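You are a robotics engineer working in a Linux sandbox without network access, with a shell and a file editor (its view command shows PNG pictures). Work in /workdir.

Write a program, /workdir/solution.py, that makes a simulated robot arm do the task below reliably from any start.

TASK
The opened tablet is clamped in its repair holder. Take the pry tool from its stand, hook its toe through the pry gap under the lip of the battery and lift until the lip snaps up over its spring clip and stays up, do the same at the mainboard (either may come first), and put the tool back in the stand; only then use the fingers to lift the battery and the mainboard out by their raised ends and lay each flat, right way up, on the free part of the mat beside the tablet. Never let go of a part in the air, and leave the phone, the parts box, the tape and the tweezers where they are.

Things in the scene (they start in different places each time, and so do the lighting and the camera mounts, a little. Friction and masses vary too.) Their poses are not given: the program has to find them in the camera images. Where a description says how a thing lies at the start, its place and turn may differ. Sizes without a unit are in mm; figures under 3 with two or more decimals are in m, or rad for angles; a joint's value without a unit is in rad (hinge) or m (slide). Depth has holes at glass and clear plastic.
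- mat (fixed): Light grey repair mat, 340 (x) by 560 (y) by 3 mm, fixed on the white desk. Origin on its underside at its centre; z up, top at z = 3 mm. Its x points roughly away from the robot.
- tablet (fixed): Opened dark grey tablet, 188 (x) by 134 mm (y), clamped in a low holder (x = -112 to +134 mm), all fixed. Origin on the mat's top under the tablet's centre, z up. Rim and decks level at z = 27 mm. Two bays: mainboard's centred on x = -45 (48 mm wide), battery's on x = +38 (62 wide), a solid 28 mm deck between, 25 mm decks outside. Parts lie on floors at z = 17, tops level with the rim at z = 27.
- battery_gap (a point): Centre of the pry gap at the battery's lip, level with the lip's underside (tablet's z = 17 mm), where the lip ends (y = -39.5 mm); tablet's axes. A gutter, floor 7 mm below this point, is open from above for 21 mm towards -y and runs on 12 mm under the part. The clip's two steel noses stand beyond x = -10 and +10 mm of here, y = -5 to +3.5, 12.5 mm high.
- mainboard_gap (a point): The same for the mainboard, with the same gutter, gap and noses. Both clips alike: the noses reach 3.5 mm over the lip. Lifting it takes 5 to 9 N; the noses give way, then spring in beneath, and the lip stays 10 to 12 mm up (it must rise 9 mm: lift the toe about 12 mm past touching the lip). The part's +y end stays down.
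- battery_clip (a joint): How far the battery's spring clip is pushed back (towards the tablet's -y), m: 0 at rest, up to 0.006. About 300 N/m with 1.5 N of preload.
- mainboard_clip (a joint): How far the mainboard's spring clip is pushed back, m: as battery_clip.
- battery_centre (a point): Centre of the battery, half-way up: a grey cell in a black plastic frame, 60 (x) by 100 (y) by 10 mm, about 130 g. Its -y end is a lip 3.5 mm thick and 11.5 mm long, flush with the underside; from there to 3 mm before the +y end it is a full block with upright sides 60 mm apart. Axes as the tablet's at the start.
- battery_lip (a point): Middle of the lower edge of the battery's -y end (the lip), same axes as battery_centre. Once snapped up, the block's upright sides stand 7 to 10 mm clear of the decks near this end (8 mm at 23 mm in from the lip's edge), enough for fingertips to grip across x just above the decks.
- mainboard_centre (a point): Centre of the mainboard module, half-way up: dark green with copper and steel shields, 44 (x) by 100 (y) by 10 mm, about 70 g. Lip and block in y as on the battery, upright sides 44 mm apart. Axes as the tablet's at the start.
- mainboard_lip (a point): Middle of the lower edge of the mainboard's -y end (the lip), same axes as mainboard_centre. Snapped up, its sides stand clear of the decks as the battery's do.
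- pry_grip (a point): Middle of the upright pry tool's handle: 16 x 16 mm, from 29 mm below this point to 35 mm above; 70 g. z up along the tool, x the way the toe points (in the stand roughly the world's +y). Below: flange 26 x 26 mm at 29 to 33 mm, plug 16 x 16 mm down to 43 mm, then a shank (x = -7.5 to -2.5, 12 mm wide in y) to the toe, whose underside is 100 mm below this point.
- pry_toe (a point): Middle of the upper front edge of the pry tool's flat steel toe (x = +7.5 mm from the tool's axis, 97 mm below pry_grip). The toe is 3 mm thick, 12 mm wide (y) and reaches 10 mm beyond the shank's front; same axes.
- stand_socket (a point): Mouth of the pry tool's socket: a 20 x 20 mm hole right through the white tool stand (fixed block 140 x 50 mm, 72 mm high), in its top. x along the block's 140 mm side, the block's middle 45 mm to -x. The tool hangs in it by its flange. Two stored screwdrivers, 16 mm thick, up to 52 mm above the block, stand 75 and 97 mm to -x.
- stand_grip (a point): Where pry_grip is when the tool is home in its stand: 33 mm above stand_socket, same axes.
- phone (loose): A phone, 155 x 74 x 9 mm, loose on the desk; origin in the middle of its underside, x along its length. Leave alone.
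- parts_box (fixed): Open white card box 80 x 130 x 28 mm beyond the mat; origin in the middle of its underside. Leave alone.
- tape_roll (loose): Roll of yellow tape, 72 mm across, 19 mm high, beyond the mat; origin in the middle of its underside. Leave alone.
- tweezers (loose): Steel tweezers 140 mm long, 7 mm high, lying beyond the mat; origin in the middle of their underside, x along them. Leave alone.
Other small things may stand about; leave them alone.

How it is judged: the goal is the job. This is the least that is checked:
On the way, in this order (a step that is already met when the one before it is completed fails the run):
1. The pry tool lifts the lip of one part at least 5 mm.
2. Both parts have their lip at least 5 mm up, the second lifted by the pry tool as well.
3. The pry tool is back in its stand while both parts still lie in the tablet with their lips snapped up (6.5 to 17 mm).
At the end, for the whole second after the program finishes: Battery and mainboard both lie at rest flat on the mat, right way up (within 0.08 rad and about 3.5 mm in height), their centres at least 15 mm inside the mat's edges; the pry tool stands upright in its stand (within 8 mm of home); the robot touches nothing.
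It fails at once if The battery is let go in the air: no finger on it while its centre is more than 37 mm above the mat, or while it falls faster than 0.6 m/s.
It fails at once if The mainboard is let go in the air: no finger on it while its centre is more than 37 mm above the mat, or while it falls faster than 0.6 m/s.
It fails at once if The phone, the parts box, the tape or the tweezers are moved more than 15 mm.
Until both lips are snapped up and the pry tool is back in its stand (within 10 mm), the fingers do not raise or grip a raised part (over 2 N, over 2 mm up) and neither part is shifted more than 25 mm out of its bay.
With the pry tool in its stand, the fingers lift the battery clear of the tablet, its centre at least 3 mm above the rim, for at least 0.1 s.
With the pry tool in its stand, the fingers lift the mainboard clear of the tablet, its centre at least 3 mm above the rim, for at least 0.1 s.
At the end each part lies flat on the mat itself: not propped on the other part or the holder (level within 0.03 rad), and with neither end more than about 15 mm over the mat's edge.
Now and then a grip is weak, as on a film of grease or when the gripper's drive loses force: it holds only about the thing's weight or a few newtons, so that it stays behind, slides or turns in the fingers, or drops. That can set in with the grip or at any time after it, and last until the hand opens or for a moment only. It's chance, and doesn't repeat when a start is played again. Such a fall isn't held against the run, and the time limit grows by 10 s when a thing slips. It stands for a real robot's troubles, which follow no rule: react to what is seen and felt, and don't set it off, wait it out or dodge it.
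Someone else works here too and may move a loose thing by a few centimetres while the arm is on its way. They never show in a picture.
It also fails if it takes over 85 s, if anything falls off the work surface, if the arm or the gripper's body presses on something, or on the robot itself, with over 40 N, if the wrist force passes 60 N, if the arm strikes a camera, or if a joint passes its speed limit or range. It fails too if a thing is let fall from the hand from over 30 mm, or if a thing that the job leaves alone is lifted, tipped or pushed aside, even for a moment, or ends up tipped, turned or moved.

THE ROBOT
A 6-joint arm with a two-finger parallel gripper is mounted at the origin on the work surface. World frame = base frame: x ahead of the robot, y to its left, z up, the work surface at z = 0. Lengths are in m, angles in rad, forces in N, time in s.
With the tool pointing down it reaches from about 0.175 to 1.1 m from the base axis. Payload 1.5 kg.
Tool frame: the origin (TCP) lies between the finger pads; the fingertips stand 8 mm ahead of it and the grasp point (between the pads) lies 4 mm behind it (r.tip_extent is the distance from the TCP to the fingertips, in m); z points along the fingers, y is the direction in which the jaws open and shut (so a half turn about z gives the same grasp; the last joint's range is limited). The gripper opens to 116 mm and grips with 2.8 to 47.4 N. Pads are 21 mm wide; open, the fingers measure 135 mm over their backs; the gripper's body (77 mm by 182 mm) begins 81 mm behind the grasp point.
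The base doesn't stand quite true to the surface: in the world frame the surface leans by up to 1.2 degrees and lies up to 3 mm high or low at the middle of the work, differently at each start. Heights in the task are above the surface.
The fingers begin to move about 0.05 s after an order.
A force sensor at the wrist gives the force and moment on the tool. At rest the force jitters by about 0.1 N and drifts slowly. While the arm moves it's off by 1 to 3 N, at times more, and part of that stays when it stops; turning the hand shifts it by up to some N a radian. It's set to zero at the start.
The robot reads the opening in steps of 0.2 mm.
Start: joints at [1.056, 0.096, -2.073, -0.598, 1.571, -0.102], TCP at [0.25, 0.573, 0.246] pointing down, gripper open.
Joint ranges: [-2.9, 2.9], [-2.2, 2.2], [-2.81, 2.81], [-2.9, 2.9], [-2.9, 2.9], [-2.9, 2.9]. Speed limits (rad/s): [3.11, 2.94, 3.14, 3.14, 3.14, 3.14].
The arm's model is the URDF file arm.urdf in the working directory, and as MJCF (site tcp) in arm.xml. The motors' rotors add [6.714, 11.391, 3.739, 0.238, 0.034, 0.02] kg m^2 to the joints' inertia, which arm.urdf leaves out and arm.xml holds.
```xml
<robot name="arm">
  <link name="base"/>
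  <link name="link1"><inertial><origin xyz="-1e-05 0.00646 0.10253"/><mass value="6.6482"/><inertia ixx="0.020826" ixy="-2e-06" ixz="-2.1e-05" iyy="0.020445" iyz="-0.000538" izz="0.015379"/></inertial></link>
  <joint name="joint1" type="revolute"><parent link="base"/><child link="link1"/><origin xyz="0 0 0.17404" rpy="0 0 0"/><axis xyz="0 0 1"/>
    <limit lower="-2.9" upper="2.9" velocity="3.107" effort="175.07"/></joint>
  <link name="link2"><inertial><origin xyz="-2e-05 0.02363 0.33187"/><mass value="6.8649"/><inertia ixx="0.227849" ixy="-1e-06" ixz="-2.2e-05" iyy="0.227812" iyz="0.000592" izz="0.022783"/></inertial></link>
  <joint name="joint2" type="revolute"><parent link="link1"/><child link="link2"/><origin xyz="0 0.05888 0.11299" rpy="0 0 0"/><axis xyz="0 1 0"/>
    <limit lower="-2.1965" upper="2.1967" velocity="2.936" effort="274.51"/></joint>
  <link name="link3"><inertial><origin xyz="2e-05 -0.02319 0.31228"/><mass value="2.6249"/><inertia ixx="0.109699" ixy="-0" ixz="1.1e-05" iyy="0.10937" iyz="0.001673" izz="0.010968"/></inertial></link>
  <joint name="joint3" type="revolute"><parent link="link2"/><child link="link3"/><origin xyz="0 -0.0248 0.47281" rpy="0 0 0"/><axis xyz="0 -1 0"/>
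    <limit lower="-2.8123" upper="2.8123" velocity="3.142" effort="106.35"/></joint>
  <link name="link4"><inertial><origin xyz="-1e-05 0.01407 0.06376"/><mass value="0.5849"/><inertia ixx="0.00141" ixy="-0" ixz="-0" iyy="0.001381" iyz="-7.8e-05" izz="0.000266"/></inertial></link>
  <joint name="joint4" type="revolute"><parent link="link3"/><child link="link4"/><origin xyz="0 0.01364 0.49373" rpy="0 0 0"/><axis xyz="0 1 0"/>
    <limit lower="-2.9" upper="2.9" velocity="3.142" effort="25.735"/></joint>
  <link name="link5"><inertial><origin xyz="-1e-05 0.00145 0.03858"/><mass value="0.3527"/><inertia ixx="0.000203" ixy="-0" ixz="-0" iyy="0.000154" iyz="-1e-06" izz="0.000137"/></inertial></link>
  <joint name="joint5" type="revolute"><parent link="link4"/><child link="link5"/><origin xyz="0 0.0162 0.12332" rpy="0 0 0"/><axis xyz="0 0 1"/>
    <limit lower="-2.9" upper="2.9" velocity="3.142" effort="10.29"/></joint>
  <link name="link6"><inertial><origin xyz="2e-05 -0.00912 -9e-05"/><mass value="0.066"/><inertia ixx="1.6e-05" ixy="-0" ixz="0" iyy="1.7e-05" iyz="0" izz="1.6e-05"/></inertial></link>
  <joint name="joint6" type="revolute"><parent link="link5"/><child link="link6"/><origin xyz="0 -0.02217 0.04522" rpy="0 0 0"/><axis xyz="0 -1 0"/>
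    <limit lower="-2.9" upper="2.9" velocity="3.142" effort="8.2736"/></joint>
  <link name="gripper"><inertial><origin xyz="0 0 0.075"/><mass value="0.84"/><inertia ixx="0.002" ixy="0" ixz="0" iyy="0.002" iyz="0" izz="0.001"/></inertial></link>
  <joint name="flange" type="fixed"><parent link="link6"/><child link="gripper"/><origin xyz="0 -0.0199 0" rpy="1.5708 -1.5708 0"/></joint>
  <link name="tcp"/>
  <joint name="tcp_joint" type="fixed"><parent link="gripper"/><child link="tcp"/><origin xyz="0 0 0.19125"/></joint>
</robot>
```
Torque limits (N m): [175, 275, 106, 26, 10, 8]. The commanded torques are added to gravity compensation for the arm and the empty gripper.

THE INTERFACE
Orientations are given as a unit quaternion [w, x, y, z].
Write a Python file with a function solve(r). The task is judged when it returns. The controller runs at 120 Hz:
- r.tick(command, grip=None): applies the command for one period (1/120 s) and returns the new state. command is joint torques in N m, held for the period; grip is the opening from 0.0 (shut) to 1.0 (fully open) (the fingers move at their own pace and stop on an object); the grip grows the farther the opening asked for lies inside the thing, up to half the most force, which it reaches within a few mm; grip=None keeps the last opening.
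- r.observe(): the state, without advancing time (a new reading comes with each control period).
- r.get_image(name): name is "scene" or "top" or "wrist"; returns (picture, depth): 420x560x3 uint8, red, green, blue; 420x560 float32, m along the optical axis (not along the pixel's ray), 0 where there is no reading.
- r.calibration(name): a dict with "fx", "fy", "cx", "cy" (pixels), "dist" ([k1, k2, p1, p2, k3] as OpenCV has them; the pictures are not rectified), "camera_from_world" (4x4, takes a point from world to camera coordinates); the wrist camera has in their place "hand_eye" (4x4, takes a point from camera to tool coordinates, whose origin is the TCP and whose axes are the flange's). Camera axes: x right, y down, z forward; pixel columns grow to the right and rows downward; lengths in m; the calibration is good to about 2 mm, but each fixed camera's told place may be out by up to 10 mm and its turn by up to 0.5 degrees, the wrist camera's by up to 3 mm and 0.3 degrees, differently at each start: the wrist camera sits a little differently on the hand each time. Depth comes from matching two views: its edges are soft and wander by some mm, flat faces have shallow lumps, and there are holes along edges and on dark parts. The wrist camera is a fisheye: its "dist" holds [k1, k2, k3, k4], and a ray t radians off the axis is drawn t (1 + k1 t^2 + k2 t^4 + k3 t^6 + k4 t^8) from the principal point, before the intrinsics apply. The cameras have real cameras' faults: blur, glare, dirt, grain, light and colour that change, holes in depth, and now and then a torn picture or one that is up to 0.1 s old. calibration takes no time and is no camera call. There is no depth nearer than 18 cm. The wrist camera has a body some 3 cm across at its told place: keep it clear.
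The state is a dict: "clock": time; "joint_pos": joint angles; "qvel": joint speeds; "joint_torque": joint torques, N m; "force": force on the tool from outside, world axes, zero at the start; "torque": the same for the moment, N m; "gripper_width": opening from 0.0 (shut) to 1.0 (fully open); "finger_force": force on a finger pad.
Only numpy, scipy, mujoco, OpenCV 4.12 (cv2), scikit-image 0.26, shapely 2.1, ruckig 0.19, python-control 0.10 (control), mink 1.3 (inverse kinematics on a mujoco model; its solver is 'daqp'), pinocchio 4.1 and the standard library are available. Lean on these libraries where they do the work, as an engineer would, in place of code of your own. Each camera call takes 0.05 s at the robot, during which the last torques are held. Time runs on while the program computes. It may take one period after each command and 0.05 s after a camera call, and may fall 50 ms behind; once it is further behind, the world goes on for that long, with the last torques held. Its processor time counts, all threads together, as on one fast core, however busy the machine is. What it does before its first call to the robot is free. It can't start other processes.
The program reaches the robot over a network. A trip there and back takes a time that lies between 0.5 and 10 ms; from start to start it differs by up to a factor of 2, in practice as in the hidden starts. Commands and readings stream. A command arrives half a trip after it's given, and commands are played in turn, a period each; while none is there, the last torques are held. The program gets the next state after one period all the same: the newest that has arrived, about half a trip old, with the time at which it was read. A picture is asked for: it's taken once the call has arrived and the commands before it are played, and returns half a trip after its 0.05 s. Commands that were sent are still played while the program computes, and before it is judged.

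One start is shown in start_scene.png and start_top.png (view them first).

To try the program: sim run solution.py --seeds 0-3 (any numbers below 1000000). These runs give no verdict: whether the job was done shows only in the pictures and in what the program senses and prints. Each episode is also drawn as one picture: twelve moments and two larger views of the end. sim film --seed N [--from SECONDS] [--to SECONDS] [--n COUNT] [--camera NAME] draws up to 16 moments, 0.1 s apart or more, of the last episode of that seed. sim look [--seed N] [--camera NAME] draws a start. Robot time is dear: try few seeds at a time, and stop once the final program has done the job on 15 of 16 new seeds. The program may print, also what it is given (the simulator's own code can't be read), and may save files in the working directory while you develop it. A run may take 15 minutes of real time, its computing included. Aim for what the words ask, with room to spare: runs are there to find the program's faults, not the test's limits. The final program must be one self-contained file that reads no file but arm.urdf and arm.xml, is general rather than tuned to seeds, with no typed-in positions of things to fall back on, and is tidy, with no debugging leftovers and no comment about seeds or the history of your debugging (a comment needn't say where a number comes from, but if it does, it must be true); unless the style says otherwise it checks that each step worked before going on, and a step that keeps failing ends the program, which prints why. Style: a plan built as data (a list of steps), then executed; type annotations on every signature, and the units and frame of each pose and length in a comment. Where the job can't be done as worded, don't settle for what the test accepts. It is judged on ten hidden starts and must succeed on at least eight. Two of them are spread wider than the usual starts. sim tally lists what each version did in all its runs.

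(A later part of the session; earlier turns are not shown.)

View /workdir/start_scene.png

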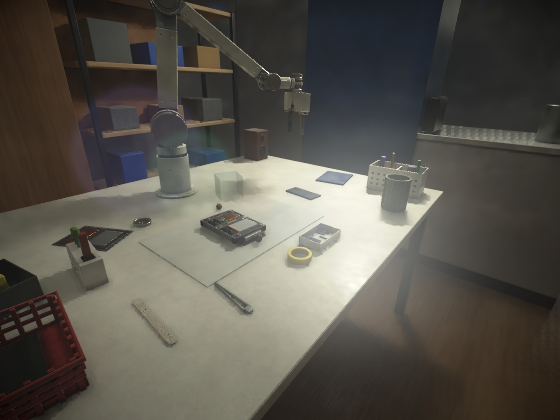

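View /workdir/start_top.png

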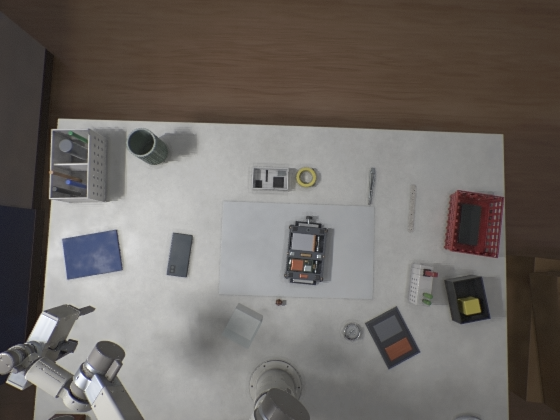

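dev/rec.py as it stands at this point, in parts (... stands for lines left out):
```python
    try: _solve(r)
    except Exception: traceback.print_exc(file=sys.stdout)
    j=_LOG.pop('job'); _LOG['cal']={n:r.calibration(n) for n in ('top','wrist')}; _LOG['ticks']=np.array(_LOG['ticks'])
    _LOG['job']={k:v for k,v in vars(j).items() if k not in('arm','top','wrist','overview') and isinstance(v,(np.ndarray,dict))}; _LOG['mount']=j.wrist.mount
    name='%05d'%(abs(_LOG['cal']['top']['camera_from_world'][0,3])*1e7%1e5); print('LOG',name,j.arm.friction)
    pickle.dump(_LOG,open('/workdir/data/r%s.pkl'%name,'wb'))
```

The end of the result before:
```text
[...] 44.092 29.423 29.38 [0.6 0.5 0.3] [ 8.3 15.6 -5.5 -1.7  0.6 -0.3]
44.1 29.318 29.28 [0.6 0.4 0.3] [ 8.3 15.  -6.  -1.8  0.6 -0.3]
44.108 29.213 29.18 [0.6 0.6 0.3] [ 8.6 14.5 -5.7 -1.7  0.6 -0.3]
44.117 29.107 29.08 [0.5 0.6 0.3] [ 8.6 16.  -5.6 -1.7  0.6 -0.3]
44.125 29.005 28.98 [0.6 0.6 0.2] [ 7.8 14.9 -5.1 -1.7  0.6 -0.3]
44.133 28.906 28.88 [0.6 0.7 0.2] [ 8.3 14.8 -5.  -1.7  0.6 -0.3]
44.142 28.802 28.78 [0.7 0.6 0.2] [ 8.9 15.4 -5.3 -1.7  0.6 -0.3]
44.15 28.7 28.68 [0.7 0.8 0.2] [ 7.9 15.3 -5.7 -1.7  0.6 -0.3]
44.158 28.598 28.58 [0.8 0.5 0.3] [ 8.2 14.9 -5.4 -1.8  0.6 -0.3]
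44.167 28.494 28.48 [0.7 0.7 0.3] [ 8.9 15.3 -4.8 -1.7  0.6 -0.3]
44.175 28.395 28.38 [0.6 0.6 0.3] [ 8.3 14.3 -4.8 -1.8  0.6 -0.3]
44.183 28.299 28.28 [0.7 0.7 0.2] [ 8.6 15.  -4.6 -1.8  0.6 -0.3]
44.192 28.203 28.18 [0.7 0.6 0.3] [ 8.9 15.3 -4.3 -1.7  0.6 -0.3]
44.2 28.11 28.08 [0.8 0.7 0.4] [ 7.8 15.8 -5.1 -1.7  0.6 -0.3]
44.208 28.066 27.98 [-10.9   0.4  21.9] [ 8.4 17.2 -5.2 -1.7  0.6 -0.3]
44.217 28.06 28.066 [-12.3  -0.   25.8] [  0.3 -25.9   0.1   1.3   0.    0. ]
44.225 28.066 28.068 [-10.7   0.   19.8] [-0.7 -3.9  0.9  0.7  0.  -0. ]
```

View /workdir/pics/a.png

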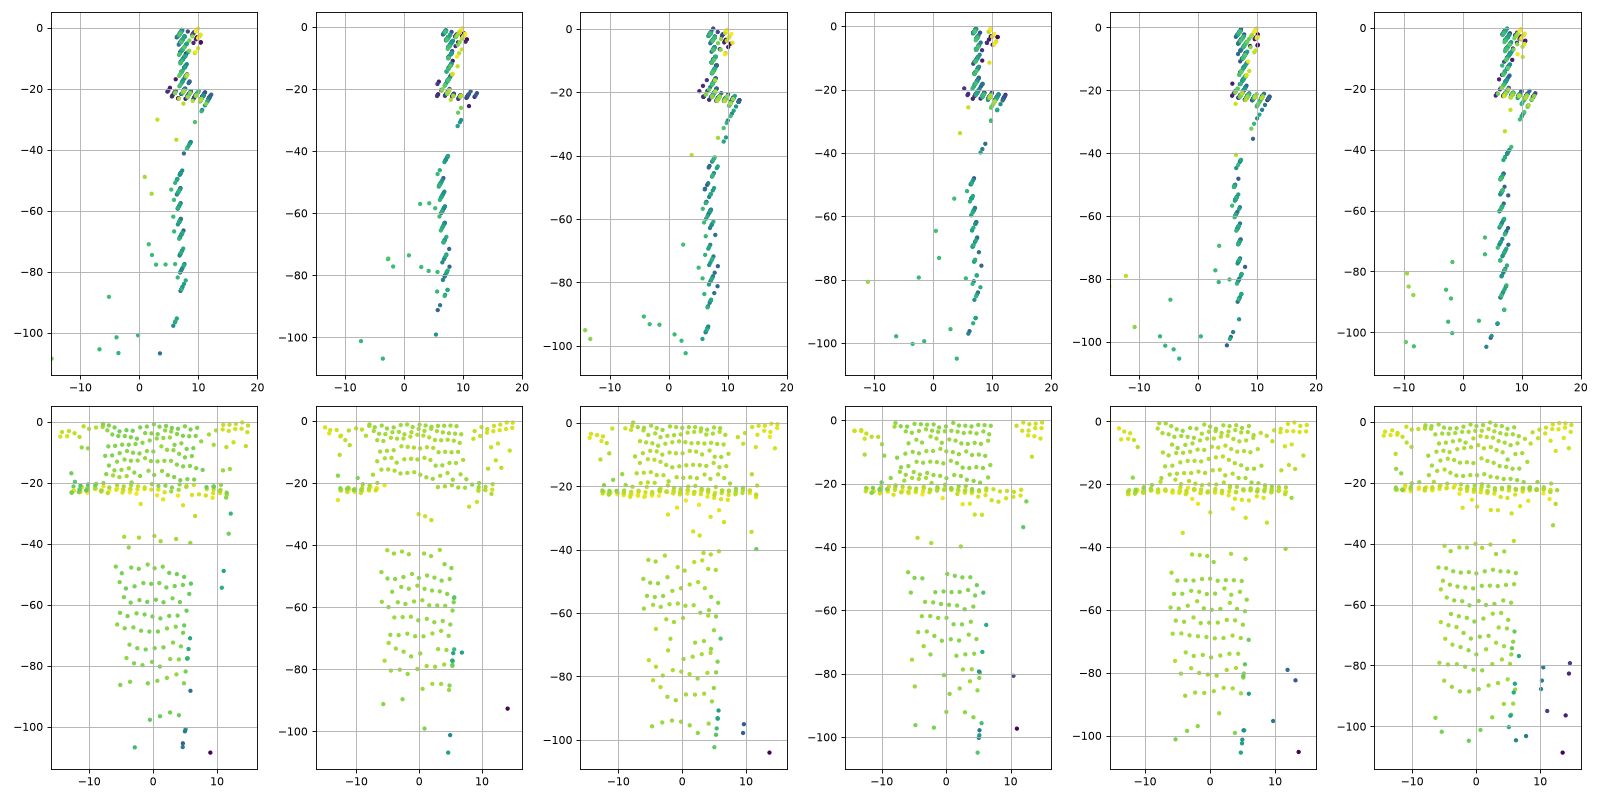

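```bash
cd /workdir; cat > dev/ed1.py <<'E'
s=open('solution.py').read()
head=s[:s.index('def match(image')]
head=head.replace('''FAST, CARRY, NEAR = Pace(0.6, 1.8), Pace(0.3, 0.8), Pace(0.06, 0.4)
PROBE, TOUCH = Pace(0.03, 0.3), Pace(0.012, 0.15)
''','''FAST, CARRY, GENTLE, NEAR = Pace(0.7, 2.2), Pace(0.45, 1.2), Pace(0.15, 0.6), Pace(0.06, 0.4)
PROBE, TOUCH, FINGER_TOUCH = Pace(0.025, 0.3), Pace(0.012, 0.15), Pace(0.006, 0.1)
''').replace("CRASH_FORCE = 22.0","CRASH_FORCE = 25.0")
head=head.replace('''            load = self.force() - tare
            crashed |= np.linalg.norm(load) > CRASH_FORCE
            resisted = push is not None and -load @ span[:3] / length > push
''','''            crashed |= np.linalg.norm(self.force()) > limit
            resisted = push is not None and (tare - self.force()) @ span[:3] / length > push
''').replace('''        tare, stopped, crashed = self.force(8), False, False
''','''        tare, stopped, crashed = self.force(8), False, False
        limit = max(CRASH_FORCE, np.linalg.norm(self.force(1)) + 10)
''').replace("            self.hold(0.1)\n        tare","            self.hold(0.07)\n        tare")
head=head.replace('''    def travel(self''','''    def touch_down(self, frame: Pose, reach: float, pace: Pace, back: float,
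                   push: float = 2.5) -> bool:
        """Sink along the frame's z by at most `reach` until something is felt, then rise by
        `back`. Return whether something was felt."""
        felt = self.shift(frame, (0, 0, -reach), pace, push)
        self.shift(frame, (0, 0, back), NEAR)
        return felt

    def travel(self''')
a=head.index('        flat = np.ascontiguousarray'); b=head.index('    def look(')
head=head[:a]+'''        x, y = points[..., 0] / points[..., 2], points[..., 1] / points[..., 2]
        if self.fisheye:
            slopes = np.dstack([x, y]).reshape(-1, 1, 2)
            pixels = cv2.fisheye.distortPoints(slopes, self.matrix, self.distortion)
            return pixels.reshape(*x.shape, 2).astype(np.float32)
        k1, k2, p1, p2, k3 = self.distortion
        square = x * x + y * y
        gain = 1 + square * (k1 + square * (k2 + square * k3)) + 2 * (p1 * y + p2 * x)
        bent = np.dstack([x * gain + p2 * square, y * gain + p1 * square])
        return (bent * self.matrix.diagonal()[:2] + self.matrix[:2, 2]).astype(np.float32)

'''+head[b:]
head=head.replace("self.arm.hold(0.2)\n        frames","self.arm.hold(0.15)\n        frames")
head=head.replace('''    def fit_plane(''','''    def within(self, frame: Pose, box: Sequence[float]) -> Array:
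        """The points inside a box (x0, x1, y0, y1, z0, z1), all in the given frame."""
        points = self.points[np.isfinite(self.points[..., 2])]
        points = transform(np.linalg.inv(frame), points)
        return points[((points > box[0::2]) & (points < box[1::2])).all(axis=1)]

    def fit_plane(''')
a=head.index('        x, y, z = transform(np.linalg.inv(guess)'); b=head.index('        kept = np.ones')
head=head[:a]+'''        points = self.within(guess, (*box, -band, band))
        require(len(points) > 80, "too little depth on a face")
        basis, z = np.c_[points[:, :2], np.ones(len(points))], points[:, 2]
'''+head[b:]
tail='''def match(image: Array, template: Array, mask: Array, cell: float, turns: Array) -> tuple[Pose, float]:
    """Best place and turn of a square template in an image: its pose in the image's frame,
    and the normalised correlation over the mask there."""
    size, found = len(template), []
    power = (np.atleast_3d(image) ** 2).sum(axis=2)
    for turn in turns:
        spin = cv2.getRotationMatrix2D(((size - 1) / 2,) * 2, -np.degrees(turn), 1)
        turned = cv2.warpAffine(template, spin, (size, size), flags=cv2.INTER_CUBIC)
        energy = cv2.matchTemplate(power, cv2.warpAffine(mask, spin, (size, size)), cv2.TM_CCORR)
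        energy = (np.abs(energy) + 0.05 * energy.max() + 1e-9) * (turned ** 2).sum()
        scores = cv2.matchTemplate(image, turned, cv2.TM_CCORR) / np.sqrt(energy)
        _, best, _, (column, row) = cv2.minMaxLoc(scores[1:-1, 1:-1])
        across, along = scores[row + 1, column:column + 3], scores[row:row + 3, column + 1]
        dx, dy = np.clip([vertex(*across), vertex(*along)], -1, 1)
        best += 0.25 * (dx * (across[2] - across[0]) + dy * (along[2] - along[0]))
        found.append((best, (column + 1 + dx - (scores.shape[1] - 1) / 2) * cell,
                      (row + 1 + dy - (scores.shape[0] - 1) / 2) * cell, turn))
    table = np.array(found)
    index = int(table[:, 0].argmax())
    score, x, y, turn = table[index]
    if 0 < index < len(turns) - 1:
        turn += vertex(*table[index - 1:index + 2, 0]) * (turns[1] - turns[0])
    return pose(x, y, 0, turn), float(score)


'''
tail+=s[s.index('def fan('):s.index('# -------------------------------------------------------------------------------- the things')]
open('solution.py','w').write(head+tail+open('dev/tail.txt').read())
E
cat > dev/tail.txt <<'E'
# -------------------------------------------------------------------------------- the things

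MAT_HALF = np.array([0.170, 0.280])
MAT_THICKNESS = 0.003
# In the tablet's frame, whose z = 0 is the mat's top.
RIM_Z, GUTTER_Z, LIP_Z, LIP_Y = 0.027, 0.010, 0.017, -0.0395
GUTTER_MIDDLE_Y = LIP_Y - 0.0105
TABLET_HALF_Y = 0.070
# A part's frame has the tablet's axes and lies in the middle of the part's top face.
PART_LENGTH, PART_THICKNESS = 0.100, 0.010
RAISED_END_Y = -0.020  # where the fingers take a part that lies in its bay
# The stand's frame lies in the mouth of the socket.
STAND_HEIGHT, STAND_MIDDLE_X, TOOL_HOME_Z = 0.072, -0.045, 0.033
# The tool's frame lies at its grip point, z up and x along the toe.
HANDLE_TOP, HANDLE_WIDTH, FLANGE_TOP = 0.035, 0.016, -0.029
TOE_DEPTH, TOE_THICKNESS, TOOL_GRIP_Z = 0.100, 0.003, -0.006
# By the toe's heading from the hand's x, in quarter turns anticlockwise seen from above:
# the middle of the shank's face towards the wrist camera, (x, y) in the hand's frame.
SHANK_FACES = np.array([(-0.0025, 0), (0.006, 0.005), (0.0075, 0), (0.006, -0.005)])
CLEAR_HEIGHT = 0.19  # world height of the TCP at which the empty hand clears everything
TOOL_LIFT = 0.125    # above its home, at which the toe clears the screwdrivers


@dataclass(frozen=True)
class Part:
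    name: str
    bay_x: float  # tablet's frame
    width: float
    marks: tuple[Patch, ...]  # brightness and warmth of its top face, the outline first


BATTERY = Part("battery", 0.038, 0.060, (
    (-30, 30, -50, 50, 0.45, 0), (-29.5, 29.5, -32.5, 43.5, 1.0, 0),
    (-29.5, 29.5, -38.5, -32.5, 0.82, 0.3)))
MAINBOARD = Part("mainboard", -0.045, 0.044, (
    (-22, 22, -50, 50, 0.5, 0), (-19.5, 19.5, -4, 36, 0.75, 0.3), (-19, 2, -34, -10, 0.88, 0),
    (13.5, 19, -19.5, -9, 0.82, 0.22), (0, 18.5, 39, 45.5, 0.95, 0)))
PARTS = (BATTERY, MAINBOARD)
TABLET_MARKS: tuple[Patch, ...] = (
    (-94, 94, -67, 67, 0.64, 0), (-69, -21, -61, 61, 0.45, 0), (7, 69, -61, 61, 0.45, 0),
    (-89.5, -76.5, -14, 14, 0.7, 0.28), (-11.5, -2.5, -19, 19, 0.85, 0.25),
    (-14, 0, 41, 55, 0.88, 0), (-14, 0, -55, -41, 0.88, 0),
    *((x0 + 1000 * part.bay_x, x1 + 1000 * part.bay_x, y0 + 10.5, y1 + 10.5, *values)
      for part in PARTS for x0, x1, y0, y1, *values in part.marks))
MAT_BRIGHTNESS, DECK_BRIGHTNESS = 1.0, 0.58


def match_marks(view: View, guess: Pose, marks: Sequence[Patch], surround: float,
                reach: Sequence[float], cell: float, turns: Array) -> tuple[Pose, float]:
    """Find a marked face in the plane of the guess, up to `reach` (x, y) off."""
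    x, y = marks[0][1] + 5, marks[0][3] + 5  # mm, the outline and a border around it
    half = np.full(2, np.hypot(x, y) / 1000)
    mask = paint([(-x, x, -y, y, 1)], (0,), half, cell)
    template = mask * detail(paint(marks, (surround, 0), half, cell))
    colour, _ = view.rectify(guess, half + reach, cell)
    offset, score = match(detail(tones(colour)), template, mask, cell, turns)
    return guess @ offset, score


def match_stand(view: View, guess: Pose, reach: Sequence[float], cell: float,
                turns: Array) -> tuple[Pose, float]:
    """Find the middle of the stand's top in the plane of the guess, up to `reach` (x, y) off,
    as a block of the right height with free desk around it."""
    half = np.full(2, 0.11)
    _, height = view.rectify(guess, half + reach, cell)
    image = np.where((height > -0.02) & (height < 0.075), 1, -0.6) * np.isfinite(height)
    mask = paint([(-95, 95, -50, 50, 1)], (0,), half, cell)
    template = cv2.GaussianBlur(mask * paint([(-70, 70, -25, 25, 1)], (-0.6,), half, cell), (0, 0), 1)
    offset, score = match(image.astype(np.float32), template, mask, cell, turns)
    return guess @ offset, score


def match_handle(view: View, guess: Pose) -> tuple[Pose, float]:
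    """Find the red top of the tool's handle in the plane of the guess, seen from straight above."""
    cell, half = 0.0005, np.full(2, 0.014)
    colour, _ = view.rectify(guess, half + 0.01, cell)
    redness = (colour[..., 0] - colour[..., 1]) / colour.mean()
    template = cv2.GaussianBlur(paint([(-8, 8, -8, 8, 1)], (0,), half, cell), (0, 0), 2)
    return match(redness - np.median(redness), template, np.ones_like(template), cell, np.zeros(1))


def match_mat(view: View, plane: Pose) -> tuple[Pose, float]:
    """Find the mat by its faint outline, around the origin of a plane with about its heading."""
    cell = 0.003
    colour, _ = view.rectify(plane, (0.44, 0.51), cell)
    grey = np.log(colour.mean(axis=2) + 10)
    x, y = grid((0.33, 0.33), cell)
    edges, sides = [], []
    for across, along, axis in ((x, y, 0), (y, x, 1)):
        slope = np.abs(cv2.Sobel(cv2.blur(grey, (1, 7) if axis == 0 else (7, 1)), -1, 1 - axis, axis))
        strength = np.tanh(slope / (5 * np.median(slope)))
        edges.append(strength - cv2.GaussianBlur(strength, (0, 0), 5))
        sides.append(np.exp(-0.5 * ((np.abs(across) - MAT_HALF[axis]) / cell) ** 2)
                     * (np.abs(along) < MAT_HALF[1 - axis]))
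    outline = np.dstack(sides).astype(np.float32)
    offset, score = match(np.dstack(edges), outline, np.ones(x.shape, np.float32), cell, fan(15, 1))
    return plane @ offset, score


def flange_distance(view: View, hand: Pose) -> float:
    """How far ahead of the TCP the top of the held tool's flange is."""
    points = view.within(hand, (-0.02, 0.025, -0.0125, 0.0125, FINGERTIP + 0.003, 0.07))
    ahead = points[np.abs(points[:, 1]) > 0.009, 2]
    require(len(ahead) >= 5, "the tool's flange is not to be seen")
    return float(np.median(ahead[np.abs(ahead - np.percentile(ahead, 30)) < 0.003]))


def shank_face(view: View, hand: Pose, flange: float) -> Array:
    """A point in the middle of the held tool's shank, on the camera's side; hand's frame."""
    points = view.within(hand, (-0.03, 0.04, -0.009, 0.009, flange + 0.025, flange + 0.052))
    require(len(points) >= 8, "the tool's shank is not to be seen")
    return np.median(points, axis=0)


def tool_in_hand(view: View, hand: Pose, heading: int) -> Pose:
    """The held tool in the hand's frame, from the depth of its handle, flange and shank.
    The jaws leave it free to slide along their faces and to swing about the hand's y."""
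    flange = flange_distance(view, hand)
    shank = shank_face(view, hand, flange) - (SHANK_FACES[heading, 0], 0, 0)
    face = view.within(hand, (-0.01, 0.025, -0.005, 0.005, 0, flange - 0.004))
    handle = np.median(face, axis=0) - (HANDLE_WIDTH / 2, 0, 0) if len(face) >= 8 else np.zeros(3)
    slope = (shank[0] - handle[0]) / (shank[2] - handle[2])
    z = flange + 0.009 * slope  # the flange is seen some 9 mm off the axis
    on_axis = pose(handle[0] + slope * (z - handle[2]), 0, z, pitch=np.arctan(slope))
    return on_axis @ DOWN @ pose(z=-FLANGE_TOP, yaw=heading * np.pi / 2)


def toe_distance(one: Pose, other: Pose) -> float:
    """How far apart the toe is in two poses of the tool."""
    return float(np.linalg.norm((one - other) @ (0, 0, -TOE_DEPTH, 1)))


def top_face(view: View, part: Part, guess: Pose) -> Pose:
    """The guess of a part's pose, with its height and tilt measured."""
    x = part.width / 2 - 0.005
    return view.fit_plane(guess, (-x, x, -0.033, 0.042), 0.02)


def clearance(mat: Pose, part: Part, lying: Pose) -> float:
    """Least distance of a part's corners inside the mat's edges."""
    corners = np.array([(x * part.width, y * PART_LENGTH, 0) for x in (-0.5, 0.5) for y in (-0.5, 0.5)])
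    return float((MAT_HALF - np.abs(transform(seen_from(mat, lying), corners)[:, :2])).min())


# ----------------------------------------------------------------------------------- the job

@dataclass
class Job:
    """The robot and what it has found out so far."""
    arm: Arm
    top: Camera
    wrist: Camera
    overview: View | None = None  # the latest top picture with the arm out of the way
    desk: Pose | None = None
    mat: Pose | None = None       # the middle of its top face
    tablet: Pose | None = None
    stand: Pose | None = None
    parts: dict[Part, Pose] = field(default_factory=dict)  # as last known
    grip_turn: float = 0.0        # heading of the hand on the tool, from the stand's x
    toe_heading: int = 0          # see SHANK_FACES
    held: Pose | None = None      # the tool in the hand's frame
    sight_error: Pose | None = None  # the tool in the frame in which tool_in_hand() sees it
    slipped: bool = False         # whether the tool has moved in the present grip

    @property
    def tool_home(self) -> Pose:
        return self.stand @ pose(z=TOOL_HOME_Z, yaw=self.grip_turn + self.toe_heading * np.pi / 2)

    @property
    def proper_hold(self) -> Pose:
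        """The tool in the hand's frame when it has not slipped."""
        return DOWN @ pose(z=-TOOL_GRIP_Z, yaw=self.toe_heading * np.pi / 2)

    def hand_to_view(self, spot: Pose, height: float, yaw: float) -> Pose:
        """Hand pose that puts the wrist camera straight over a spot, the TCP `height` above it."""
        return spot @ pose(z=height, yaw=yaw) @ DOWN @ pose(*-self.wrist.mount[:2, 3])

    def hand_for_tool(self, tool: Pose) -> Pose:
        return tool @ np.linalg.inv(self.held)

    def hand_for_toe(self, x: float, y: float, z: float) -> Pose:
        """Hand pose that puts the tool's axis at (x, y) and its toe's underside at z, in the
        tablet's frame, with the toe pointing along +y."""
        return self.hand_for_tool(self.tablet @ pose(x, y, z + TOE_DEPTH, np.pi / 2))

    def toe(self) -> Array:
        """The toe's underside on the tool's axis, in the tablet's frame."""
        return seen_from(self.tablet, self.arm.hand @ self.held @ pose(z=-TOE_DEPTH))[:3, 3]

    def holds(self, width: float) -> bool:
        """Whether the jaws are pressed on something of this width."""
        return self.arm.opening < width and abs(self.arm.gap - width) < 0.004


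def survey(job: Job) -> None:
    """Find the desk, the tablet and the mat roughly, from above."""
    view = job.overview = job.top.look()
    job.desk = view.fit_plane(pose(0.5), (-0.35, 0.3, -0.6, 0.6), 0.04)
    rim, score = match_marks(view, job.desk @ pose(0.05, 0, MAT_THICKNESS + RIM_Z), TABLET_MARKS,
                             MAT_BRIGHTNESS, (0.3, 0.4), 0.0035, fan(48, 4))
    print("tablet top", score, coordinates(rim))  # DEV
    require(score > 0.45, "the tablet is not in the top picture")
    job.tablet = rim @ pose(z=-RIM_Z)
    job.mat, score = match_mat(view, laid_on(job.tablet, pose(*job.tablet[:3, 3])))
    print("mat", score, coordinates(seen_from(job.tablet, job.mat)))  # DEV
    require(score > 0.06, "the mat's outline is not in the top picture")


def measure_tablet(job: Job) -> None:
    """Measure the tablet from two sides. The wrist camera's mounting error turns with the hand:
    it cancels in the mean, and half the difference corrects the mount."""
    tablet, found = job.tablet, []
    for yaw, height in ((np.pi / 2, CLEAR_HEIGHT), (-np.pi / 2, 0)):
        job.arm.travel(job.hand_to_view(tablet, 0.075, yaw), height)
        view = job.wrist.look()
        rim = view.fit_plane(tablet, (-0.16, 0.16, -0.2, 0.2), 0.018) @ pose(z=RIM_Z)
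        for reach, cell, turns in ((0.03, 0.002, fan(6, 2)), (0.004, 0.001, fan(1.5, 0.5))):
            rim, score = match_marks(view, rim, TABLET_MARKS, MAT_BRIGHTNESS, (reach, reach), cell, turns)
        print("tablet", score, coordinates(rim))  # DEV
        require(score > 0.4, "the wrist camera does not recognise the tablet")
        found.append(rim)
        tablet = laid_on(tablet, rim)
    half = coordinates(seen_from(found[1], found[0])) / 2
    print("half", half)  # DEV
    require(np.linalg.norm(half[:3]) < 0.008 and abs(half[3]) < 0.01, "two views of the tablet disagree")
    rim = found[1] @ pose(*half)
    job.wrist.mount[:3, 3] += job.arm.hand[:3, :3].T @ (rim - found[1])[:3, 3]
    mat_from_tablet = seen_from(job.tablet, job.mat)
    job.tablet = rim @ pose(z=-RIM_Z)
    job.mat = job.tablet @ mat_from_tablet
    job.parts = {part: rim @ pose(part.bay_x, LIP_Y + PART_LENGTH / 2) for part in PARTS}


def measure_stand(job: Job) -> None:
    """Find the stand from above, then measure it and the tool's handle from close by."""
    plane = job.desk @ pose(z=STAND_HEIGHT)
    rough, score = max((match_stand(view, plane, (0.3, 0.68), 0.005, fan(54, 6))
                        for view in (job.overview, job.top.look())), key=lambda result: result[1])
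    print("stand top", score, coordinates(rough))  # DEV
    require(score > 0.5, "the stand is not in the top picture")
    stand = laid_on(job.tablet, rough) @ pose(-STAND_MIDDLE_X)
    stand[2, 3] = rough[2, 3]
    for height in (CLEAR_HEIGHT, 0, 0):
        job.arm.travel(job.hand_to_view(stand, 0.11, 0), height)
        view = job.wrist.look()
        face = view.fit_plane(stand @ pose(-0.025), (-0.04, 0.045, -0.022, 0.022), 0.02)
        guess = stand @ pose(STAND_MIDDLE_X, 0, seen_from(stand, face)[2, 3])
        middle, score = match_stand(view, guess, (0.03, 0.03), 0.0015, fan(8, 1))
        require(score > 0.5, "the wrist camera does not recognise the stand")
        stand = middle @ pose(-STAND_MIDDLE_X)
        offset, fit = match_handle(view, stand @ pose(z=TOOL_HOME_Z + HANDLE_TOP))
        print("stand", score, coordinates(stand), fit, offset[:2, 3])  # DEV
        require(fit > 0.7, "the pry tool is not in its stand")
        stand = stand @ offset
        if np.linalg.norm(seen_from(stand, view.where)[:2, 3]) < 0.005:
            job.stand = stand
            return
    raise StepFailed("the measurements of the stand do not settle")


def take_tool(job: Job) -> None:
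    """Draw the tool from its stand, and see which way its toe points and how it sits."""
    arm = job.arm
    grip = job.tool_home @ np.linalg.inv(job.proper_hold)
    arm.opening = 0.04
    arm.move(grip @ pose(z=-0.062), FAST)
    arm.set_jaws(0.04)
    require(not arm.move(grip, GENTLE, push=8), "the fingers hit the tool")
    arm.set_jaws(0.006)
    require(job.holds(HANDLE_WIDTH), "the fingers missed the handle")
    job.held, job.slipped = job.proper_hold, False
    arm.shift(job.stand, (0, 0, TOOL_LIFT), GENTLE, push=12, until=lambda: not job.holds(HANDLE_WIDTH))
    require(job.holds(HANDLE_WIDTH), "the tool stayed behind")
    view = job.wrist.look()
    face = shank_face(view, arm.hand, flange_distance(view, arm.hand))
    job.toe_heading = int(np.linalg.norm(SHANK_FACES - face[:2], axis=1).argmin())
    seen = tool_in_hand(view, arm.hand, job.toe_heading)
    print("toe", job.toe_heading, face, coordinates(seen_from(job.proper_hold, seen)))  # DEV
    if toe_distance(seen, job.proper_hold) > 0.004:
        job.held, job.sight_error = seen, np.eye(4)
        raise StepFailed("the tool slid in the fingers")
    job.held, job.sight_error = job.proper_hold, seen_from(seen, job.proper_hold)
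    require(job.toe_heading != 3, "held this way, the wrist cannot turn the toe to the lips")


def put_tool_back(job: Job) -> None:
    """After a failed try at taking the tool: leave it in its stand, and choose the next grip."""
    if job.holds(HANDLE_WIDTH):
        insert_tool(job)
    else:
        job.arm.set_jaws(0.04)
        job.arm.move(job.tool_home @ pose(z=0.08) @ np.linalg.inv(job.proper_hold), GENTLE)
    if job.toe_heading == 3:
        quarter = 1 if job.stand[1, 3] > 0 else -1
        job.grip_turn, job.toe_heading = job.grip_turn + quarter * np.pi / 2, (3 - quarter) % 4


def check_tool(job: Job, view: View) -> None:
    """Follow the tool if it has moved in the fingers."""
    require(job.holds(HANDLE_WIDTH), "the tool has dropped out of the fingers")
    seen = tool_in_hand(view, job.arm.hand, job.toe_heading) @ job.sight_error
    print("  hold", coordinates(seen_from(job.proper_hold, seen)), toe_distance(seen, job.held))  # DEV
    if toe_distance(seen, job.held) > 0.0015:
        job.held = seen
    job.slipped |= toe_distance(seen, job.proper_hold) > 0.004


def renew_grip(job: Job) -> None:
    """With the tool standing on its toe, loosen the jaws and take it afresh."""
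    arm = job.arm
    check_tool(job, job.wrist.look())
    tool = arm.hand @ job.held
    require(abs(job.toe()[2] - GUTTER_Z) < 0.003 and tilt(seen_from(job.tablet, tool)) < 0.035,
            "the tool does not stand upright on the gutter's floor")
    arm.set_jaws(HANDLE_WIDTH + 0.005)
    job.held, job.slipped = job.proper_hold, False
    arm.move(job.hand_for_tool(tool), GENTLE)
    arm.set_jaws(0.006)
    arm.shift(job.tablet, (0, 0, 0.004), NEAR)
    check_tool(job, job.wrist.look())


def find_gutter_floor(job: Job, part: Part) -> float:
    """Lower the toe into the pry gap until it feels the floor; return the floor's height as the
    toe finds it (tablet's frame). A grip that has slipped is renewed there."""
    arm = job.arm
    for _ in range(2):
        blocked = arm.move(job.hand_for_toe(part.bay_x, GUTTER_MIDDLE_Y, GUTTER_Z + 0.004), NEAR, push=5)
        require(not blocked, "the toe missed the pry gap")
        felt = arm.touch_down(job.tablet, 0.008, TOUCH, back=0)
        print("floor", felt, job.toe())  # DEV
        if felt and not job.slipped:
            require(abs(job.toe()[2] - GUTTER_Z) < 0.004, "the toe did not reach the gutter's floor")
            return job.toe()[2]
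        renew_grip(job)
    raise StepFailed("the tool keeps slipping")


def withdraw_toe(job: Job) -> None:
    """Take the toe out from under a lip, if it is there, and up out of the gutter."""
    require(job.holds(HANDLE_WIDTH), "the tool has dropped out of the fingers")
    _, y, z = job.toe()
    if z < RIM_Z + 0.003 and abs(y - GUTTER_MIDDLE_Y) < 0.02:
        job.arm.shift(job.tablet, (0, GUTTER_MIDDLE_Y - y, 0), PROBE, push=6)
    if z < 0.06:
        require(not job.arm.shift(job.tablet, (0, 0, 0.06 - z), GENTLE, push=8), "the toe is caught")


def pry(part: Part, job: Job) -> None:
    """Hook the toe under the part's lip, lift it over the clip and see that it stays up."""
    arm, x = job.arm, part.bay_x
    arm.travel(job.hand_for_toe(x, GUTTER_MIDDLE_Y, 0.055), arm.hand[2, 3] - 0.01, CARRY)
    check_tool(job, job.wrist.look())
    arm.move(job.hand_for_toe(x, GUTTER_MIDDLE_Y, RIM_Z + 0.006), GENTLE, push=6)
    floor = find_gutter_floor(job, part)
    touching = floor + LIP_Z - GUTTER_Z - TOE_THICKNESS  # the toe's height when it meets the lip
    hooked_y = LIP_Y + 0.0005                            # leaves 2 mm between shank and lip
    arm.move(job.hand_for_toe(x, GUTTER_MIDDLE_Y, (floor + touching) / 2), PROBE)
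    arm.move(job.hand_for_toe(x, hooked_y, (floor + touching) / 2), PROBE, push=2)
    print("in", job.toe())  # DEV
    require(job.toe()[1] > hooked_y - 0.003, "the toe does not go under the lip")
    arm.shift(job.tablet, (0, 0, touching + 0.012 - job.toe()[2]), PROBE, push=18)
    arm.hold(0.1)
    arm.shift(job.tablet, (0, 0, -0.0035), PROBE, push=4)
    withdraw_toe(job)
    hand = seen_from(job.tablet, arm.hand)
    camera_y = (hand @ job.wrist.mount)[1, 3]
    arm.shift(job.tablet, (0, -0.02 - camera_y, 0), CARRY)
    job.parts[part] = top_face(job.wrist.look(), part, job.parts[part])
    lip = seen_from(job.tablet, job.parts[part] @ pose(0, -PART_LENGTH / 2, -PART_THICKNESS))
    print("lip", lip[2, 3] - LIP_Z, coordinates(seen_from(job.tablet, job.parts[part])))  # DEV
    require(lip[2, 3] - LIP_Z > 0.007, "the lip did not stay up")


def insert_tool(job: Job) -> None:
    """From above the socket, seat the tool, let go of it and rise."""
    arm, home = job.arm, job.tool_home
    toe_gap = TOE_DEPTH - TOOL_HOME_Z  # lift at which the toe is level with the socket's mouth
    for lift, pace in ((toe_gap + 0.004, GENTLE), (toe_gap - 0.008, PROBE), (0.014, GENTLE), (0.004, PROBE)):
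        require(not arm.move(job.hand_for_tool(home @ pose(z=lift)), pace, push=6),
                "the tool does not go into its socket")
    felt = arm.touch_down(home, 0.008, TOUCH, back=0)
    flange = arm.hand @ pose(z=flange_distance(job.wrist.look(), arm.hand))
    print("stow", felt, seen_from(home, arm.hand @ job.held)[:3, 3], seen_from(home, flange)[2, 3] - FLANGE_TOP)  # DEV
    require(seen_from(home, flange)[2, 3] - FLANGE_TOP < 0.005, "the tool is not seated")
    arm.set_jaws(0.04)
    arm.shift(home, (0, 0, 0.08), FAST)


def stow_tool(job: Job) -> None:
    arm = job.arm
    above = job.hand_for_tool(job.tool_home @ pose(z=TOOL_LIFT))
    arm.travel(above, above[2, 3], CARRY)
    check_tool(job, job.wrist.look())
    arm.move(job.hand_for_tool(job.tool_home @ pose(z=TOOL_LIFT - 0.02)), CARRY)
    insert_tool(job)
    job.overview = job.top.look()


def raise_tool(job: Job) -> None:
    require(job.holds(HANDLE_WIDTH), "the tool has dropped out of the fingers")
    lift = seen_from(job.tool_home, job.arm.hand @ job.held)[2, 3]
    job.arm.shift(job.stand, (0, 0, TOOL_LIFT - lift), GENTLE, push=12)


def choose_spot(job: Job, part: Part) -> Pose:
    """A pose for the part on a free piece of the mat, beside the tablet and near its bay."""
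    cell, half = 0.004, (0.24, 0.36)
    colour, height = job.overview.rectify(job.tablet, half, cell)
    x, y = grid(half, cell)
    beside = (np.abs(x) < 0.1) & (np.abs(y) > 0.09) & (np.abs(y) < 0.2)
    height = cv2.blur(np.nan_to_num(height - np.nanmedian(height[beside])), (3, 3))
    odd = np.abs(np.log((colour + 1) / np.median(colour[beside], axis=0))).max(axis=2) > 0.5
    taken = (height > 0.007) + 0.3 * odd
    for other in PARTS:
        if other is not part:
            u, v, _ = transform(seen_from(job.parts[other], job.tablet), np.dstack([x, y, 0 * x])).T
            taken += 3 * ((np.abs(u) < other.width / 2 + 0.005) & (np.abs(v) < PART_LENGTH / 2 + 0.005)).T
    room = cv2.blur(taken, (round((part.width + 0.05) / cell), round((PART_LENGTH + 0.03) / cell)))

    def cost(spot_x: float, spot_y: float) -> float:
        margin = clearance(job.mat, part, job.tablet @ pose(spot_x, spot_y))
        crowding = room[round((spot_y + half[1]) / cell), round((spot_x + half[0]) / cell)]
        return (5 * crowding + 10 * max(0.05 - margin, 0)
                + abs(spot_x - 1.4 * part.bay_x) + abs(spot_y + 0.01))

    nearest = TABLET_HALF_Y + PART_LENGTH / 2 + 0.028
    spots = [(spot_x, side * spot_y) for spot_x in np.arange(-0.14, 0.141, 0.01)
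             for spot_y in nearest + np.arange(0, 0.061, 0.02) for side in (-1, 1)]
    spot = job.tablet @ pose(*min(spots, key=lambda spot: cost(*spot)), PART_THICKNESS)
    print("spot", coordinates(seen_from(job.tablet, spot)), clearance(job.mat, part, spot))  # DEV
    require(clearance(job.mat, part, spot) > 0.01, "there is no free room on the mat")
    return spot


def locate_part(job: Job, part: Part) -> View:
    """Look at where the part was last known and measure its pose, searching wider if need be."""
    arm, guess = job.arm, job.parts[part]
    spot = laid_on(job.tablet, pose(*guess[:3, 3], coordinates(job.tablet)[3]))
    arm.opening = part.width + 0.035
    far = np.linalg.norm((spot - arm.hand)[:2, 3]) > 0.28
    arm.travel(job.hand_to_view(spot, 0.085, np.pi / 2), CLEAR_HEIGHT if far else 0)
    view = job.wrist.look()

    def best(start: Pose, reach: float, cell: float, turns: Array) -> tuple[Pose, float]:
        return max((match_marks(view, start, part.marks, surround, (reach, reach), cell, turns)
                    for surround in (DECK_BRIGHTNESS, MAT_BRIGHTNESS)), key=lambda result: result[1])

    def refine(start: Pose) -> tuple[Pose, float]:
        for reach, cell, turns in ((0.014, 0.002, fan(9, 3)), (0.005, 0.001, fan(2, 1))):
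            start, score = best(top_face(view, part, start), reach, cell, turns)
        return start, score

    results = []
    with suppress(StepFailed):
        results.append(refine(guess))
    if not results or results[0][1] < 0.55:
        for height in (PART_THICKNESS, RIM_Z + 0.005):
            with suppress(StepFailed):
                results.append(refine(best(spot @ pose(z=height), 0.11, 0.0025, fan(180, 8))[0]))
    found, score = max(results, key=lambda result: result[1], default=(guess, 0))
    print("part", [round(r[1], 2) for r in results], coordinates(seen_from(job.tablet, found)))  # DEV
    require(score > 0.4, f"the {part.name} is not to be seen right way up")
    job.parts[part] = found
    return view


def lies_on_mat(job: Job, part: Part) -> bool:
    lying = seen_from(job.tablet, job.parts[part])
    return (tilt(lying) < 0.03 and abs(lying[2, 3] - PART_THICKNESS) < 0.003
            and clearance(job.mat, part, job.parts[part]) > 0.005)


def pick_part(job: Job, part: Part, view: View) -> Pose:
    """Grip the part across its width and lift it; return its pose in the hand's frame."""
    arm, lying = job.arm, job.parts[part]
    x, y, z = seen_from(job.tablet, lying)[:3, 3]
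    in_bay = abs(x - part.bay_x) < 0.008 and abs(y) < 0.03 and z < RIM_Z + PART_THICKNESS
    grip = lying @ pose(y=RAISED_END_Y if in_bay else 0)
    spot, top = laid_on(job.tablet, grip), seen_from(job.tablet, grip)[2, 3]
    side = part.width / 2 + 0.007
    ground = max(top - PART_THICKNESS, 0)
    for x0 in (side, -side - 0.008):
        below = view.within(spot, (x0, x0 + 0.008, -0.01, 0.01, -0.01, 0.07))[:, 2]
        if len(below) > 10:
            ground = max(ground, np.percentile(below, 70))
    print("ground", ground, top)  # DEV
    require(top - ground > 0.003, f"there is no room for the fingers beside the {part.name}")
    turn = np.pi / 2 if abs(coordinates(spot)[3]) < 1.0 or coordinates(spot)[3] < 0 else -np.pi / 2
    arm.opening = 2 * side
    arm.move(spot @ pose(z=top + FINGERTIP + 0.02, yaw=turn) @ DOWN, CARRY)
    arm.move(spot @ pose(z=ground + FINGERTIP + 0.0045, yaw=turn) @ DOWN, NEAR, push=4)
    felt = arm.touch_down(spot, 0.009, FINGER_TOUCH, back=0.0008)
    print("deck", felt, seen_from(job.tablet, arm.hand)[2, 3] - FINGERTIP)  # DEV
    arm.set_jaws(part.width - 0.012)
    require(job.holds(part.width), f"the fingers missed the {part.name}")
    x, y, z, _, _, slope = coordinates(seen_from(spot, lying))
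    held = seen_from(arm.hand, spot @ pose(0, y, z, roll=slope))
    arm.shift(spot, (0, 0, max(0.061 - top, 0.02)), NEAR, push=12, until=lambda: not job.holds(part.width))
    require(job.holds(part.width), f"the {part.name} stayed behind")
    ahead = np.sign(turn) * 0.028  # along the part, towards the camera
    _, height = job.wrist.look().rectify(arm.hand @ held @ pose(y=ahead), (0.012, 0.012), 0.001)
    print("sag", np.mean(height < -0.007), np.mean(np.isfinite(height)), arm.gap)  # DEV
    require(np.mean(height < -0.007) < 0.3, f"the {part.name} turned in the fingers")
    return held


def place_part(job: Job, part: Part, held: Pose, spot: Pose) -> None:
    """Carry the part low to its spot and let go once the mat bears it. It comes down slanting
    towards its lip, so that a far end that has sagged is drawn flat."""
    arm, hand = job.arm, spot @ np.linalg.inv(held)
    for y, z, pace, push in ((0.012, 0.046, CARRY, None), (0, 0.006, NEAR, 12)):
        blocked = arm.move(spot @ pose(0, y, z) @ np.linalg.inv(held), pace, push,
                           until=lambda: not job.holds(part.width))
        job.parts[part] = laid_on(job.tablet, arm.hand @ held) @ pose(z=PART_THICKNESS)
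        require(job.holds(part.width), f"the {part.name} has dropped out of the fingers")
        require(not blocked, f"something is in the {part.name}'s way")
    felt = arm.touch_down(spot, 0.011, Pace(0.008, 0.1), back=0.0002, push=4)
    print("down", felt, seen_from(hand, arm.hand)[:3, 3], arm.gap)  # DEV
    arm.set_jaws(part.width + 0.014)
    arm.shift(spot, (0, 0, 0.035), CARRY)


def let_go(part: Part, job: Job) -> None:
    """After a failed try at moving a part: set it down where it is, and rise."""
    arm = job.arm
    if job.holds(part.width):
        height = seen_from(job.tablet, arm.hand)[2, 3] - FINGERTIP
        arm.touch_down(job.tablet, height + 0.003, TOUCH, back=0.0005, push=7)
    arm.set_jaws(part.width + 0.014)
    arm.shift(job.tablet, (0, 0, max(0.085 - seen_from(job.tablet, arm.hand)[2, 3], 0)), CARRY)


def lay_out(part: Part, job: Job) -> None:
    """Move the part from wherever it lies to the mat, and see that it lies flat there."""
    view = locate_part(job, part)
    if not lies_on_mat(job, part):
        spot = choose_spot(job, part)
        place_part(job, part, pick_part(job, part, view), spot)
        locate_part(job, part)
        require(lies_on_mat(job, part), f"the {part.name} does not lie flat on the mat")


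# ---------------------------------------------------------------------------------- the plan

@dataclass(frozen=True)
class Step:
    name: str
    run: Callable[[Job], None]                    # raises StepFailed if one of its checks fails
    recover: Callable[[Job], None] | None = None  # makes ready for another try
    tries: int = 3


PLAN = [
    Step("survey the desk", survey),
    Step("measure the tablet", measure_tablet),
    Step("measure the stand", measure_stand),
    Step("take the pry tool", take_tool, put_tool_back, tries=4),
    *(Step(f"pry the {part.name} up", partial(pry, part), withdraw_toe) for part in PARTS),
    Step("put the pry tool back", stow_tool, raise_tool),
    *(Step(f"lay the {part.name} on the mat", partial(lay_out, part), partial(let_go, part), tries=4)
      for part in PARTS),
]


def execute(step: Step, job: Job) -> None:
    """Run a step until it works; raise StepFailed if it keeps failing or cannot be recovered."""
    for remaining in reversed(range(step.tries)):
        try:
            return step.run(job)
        except StepFailed as failure:
            print(f"{job.arm.state['clock']:.1f} s: trying to {step.name}: {failure}")
            if not remaining:
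                raise
            if step.recover is not None:
                step.recover(job)


def solve(r: Any) -> None:
    arm = Arm(r)
    job = Job(arm, Camera(arm, "top"), Camera(arm, "wrist"))
    for step in PLAN:
        print(arm.state["clock"], step.name)  # DEV
        try:
            execute(step, job)
        except StepFailed as failure:
            print(f"Stopped: could not {step.name}: {failure}.")
            break
    else:
        print(f"Done after {arm.state['clock']:.1f} s.")
    arm.hold(0.1)
    arm.rest()
E
python dev/ed1.py; sed -i 's/^from collections import deque/from collections import deque\nfrom contextlib import suppress/' solution.py
sed -i "s/_LOG\['job'\]={k:v for k,v in vars(j).items() if k not in('arm','top','wrist','overview') and isinstance(v,(np.ndarray,dict))}/_LOG['job']={k:v for k,v in vars(j).items() if isinstance(v,np.ndarray)}/" dev/rec.py
cat > dev/t2.py <<'E'
from off import *
L=load('35582'); V=[v for v in L['views'] if v['name']=='wrist']; J=L['job']
for i in range(4,10):
    v=V[i]; f=flange_distance(v['view'],v['hand']); print(f,shank_face(v['view'],v['hand'],f),coordinates(seen_from(DOWN@pose(z=.006,yaw=np.pi),tool_in_hand(v['view'],v['hand'],2))))
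j=Job(L['arm'],L['cams']['top'],L['cams']['wrist']); j.top.look=lambda:L['views'][0]['view']; t=time.time(); survey(j); print(time.time()-t)
j.tablet=J['tablet']; j.parts={p:j.tablet@pose(p.bay_x,.0105,.027) for p in PARTS}; j.wrist.look=lambda:V[11]['view']; j.arm.travel=lambda *a:None
for p in PARTS: t=time.time(); locate_part(j,p); print(time.time()-t); choose_spot(j,p); print(time.time()-t)
print(match_stand(j.overview,j.desk@pose(z=.072),(.3,.68),.005,fan(54,6))[1], match_handle(V[3]['view'],J['stand']@pose(z=.068)))
E
python dev/t2.py
```

```text
0.02223751000258442 [0.0068 0.0006 0.0592] [ 0.0006 -0.      0.0008  0.     -0.0012  0.    ]
0.02219915308601489 [0.0065 0.0007 0.059 ] [ 0.0003 -0.      0.0009  0.     -0.0106  0.    ]
0.021906507979358905 [0.0068 0.0001 0.058 ] [ 0.0004 -0.      0.0011  0.     -0.0036  0.    ]
0.022347962112156117 [0.0067 0.0008 0.0597] [ 0.0006 -0.      0.0007  0.     -0.0029  0.    ]
0.021971339354136032 [ 0.0065 -0.0001  0.0596] [ 0.0002 -0.      0.0011  0.     -0.0117  0.    ]
0.022259877353895174 [0.0066 0.     0.0594] [ 0.0004 -0.      0.0008  0.     -0.0073  0.    ]
tablet top 0.824952244758606 [ 0.4705  0.1008  0.0342 -0.0363  0.0188  0.0068]
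mat 0.25343063473701477 [-0.017   0.0227  0.      0.0329  0.      0.    ]
1.0502283573150635
part [0.74] [ 0.038   0.0105  0.0275 -0.0004  0.0027 -0.0014]
0.19182181358337402
spot [ 0.05   0.168  0.01  -0.     0.    -0.   ] 0.061091578276090255
0.2227487564086914
part [0.7] [-0.0462  0.0104  0.0279  0.008   0.0032 -0.001 ]
0.169921875
spot [-0.06  -0.148  0.01  -0.     0.    -0.   ] 0.04638939962700567
0.2026536464691162
0.9218078851699829 (array([[1., 0., 0., 0.],
       [0., 1., 0., 0.],
       [0., 0., 1., 0.],
       [0., 0., 0., 1.]]), 0.9494165182113647)
```

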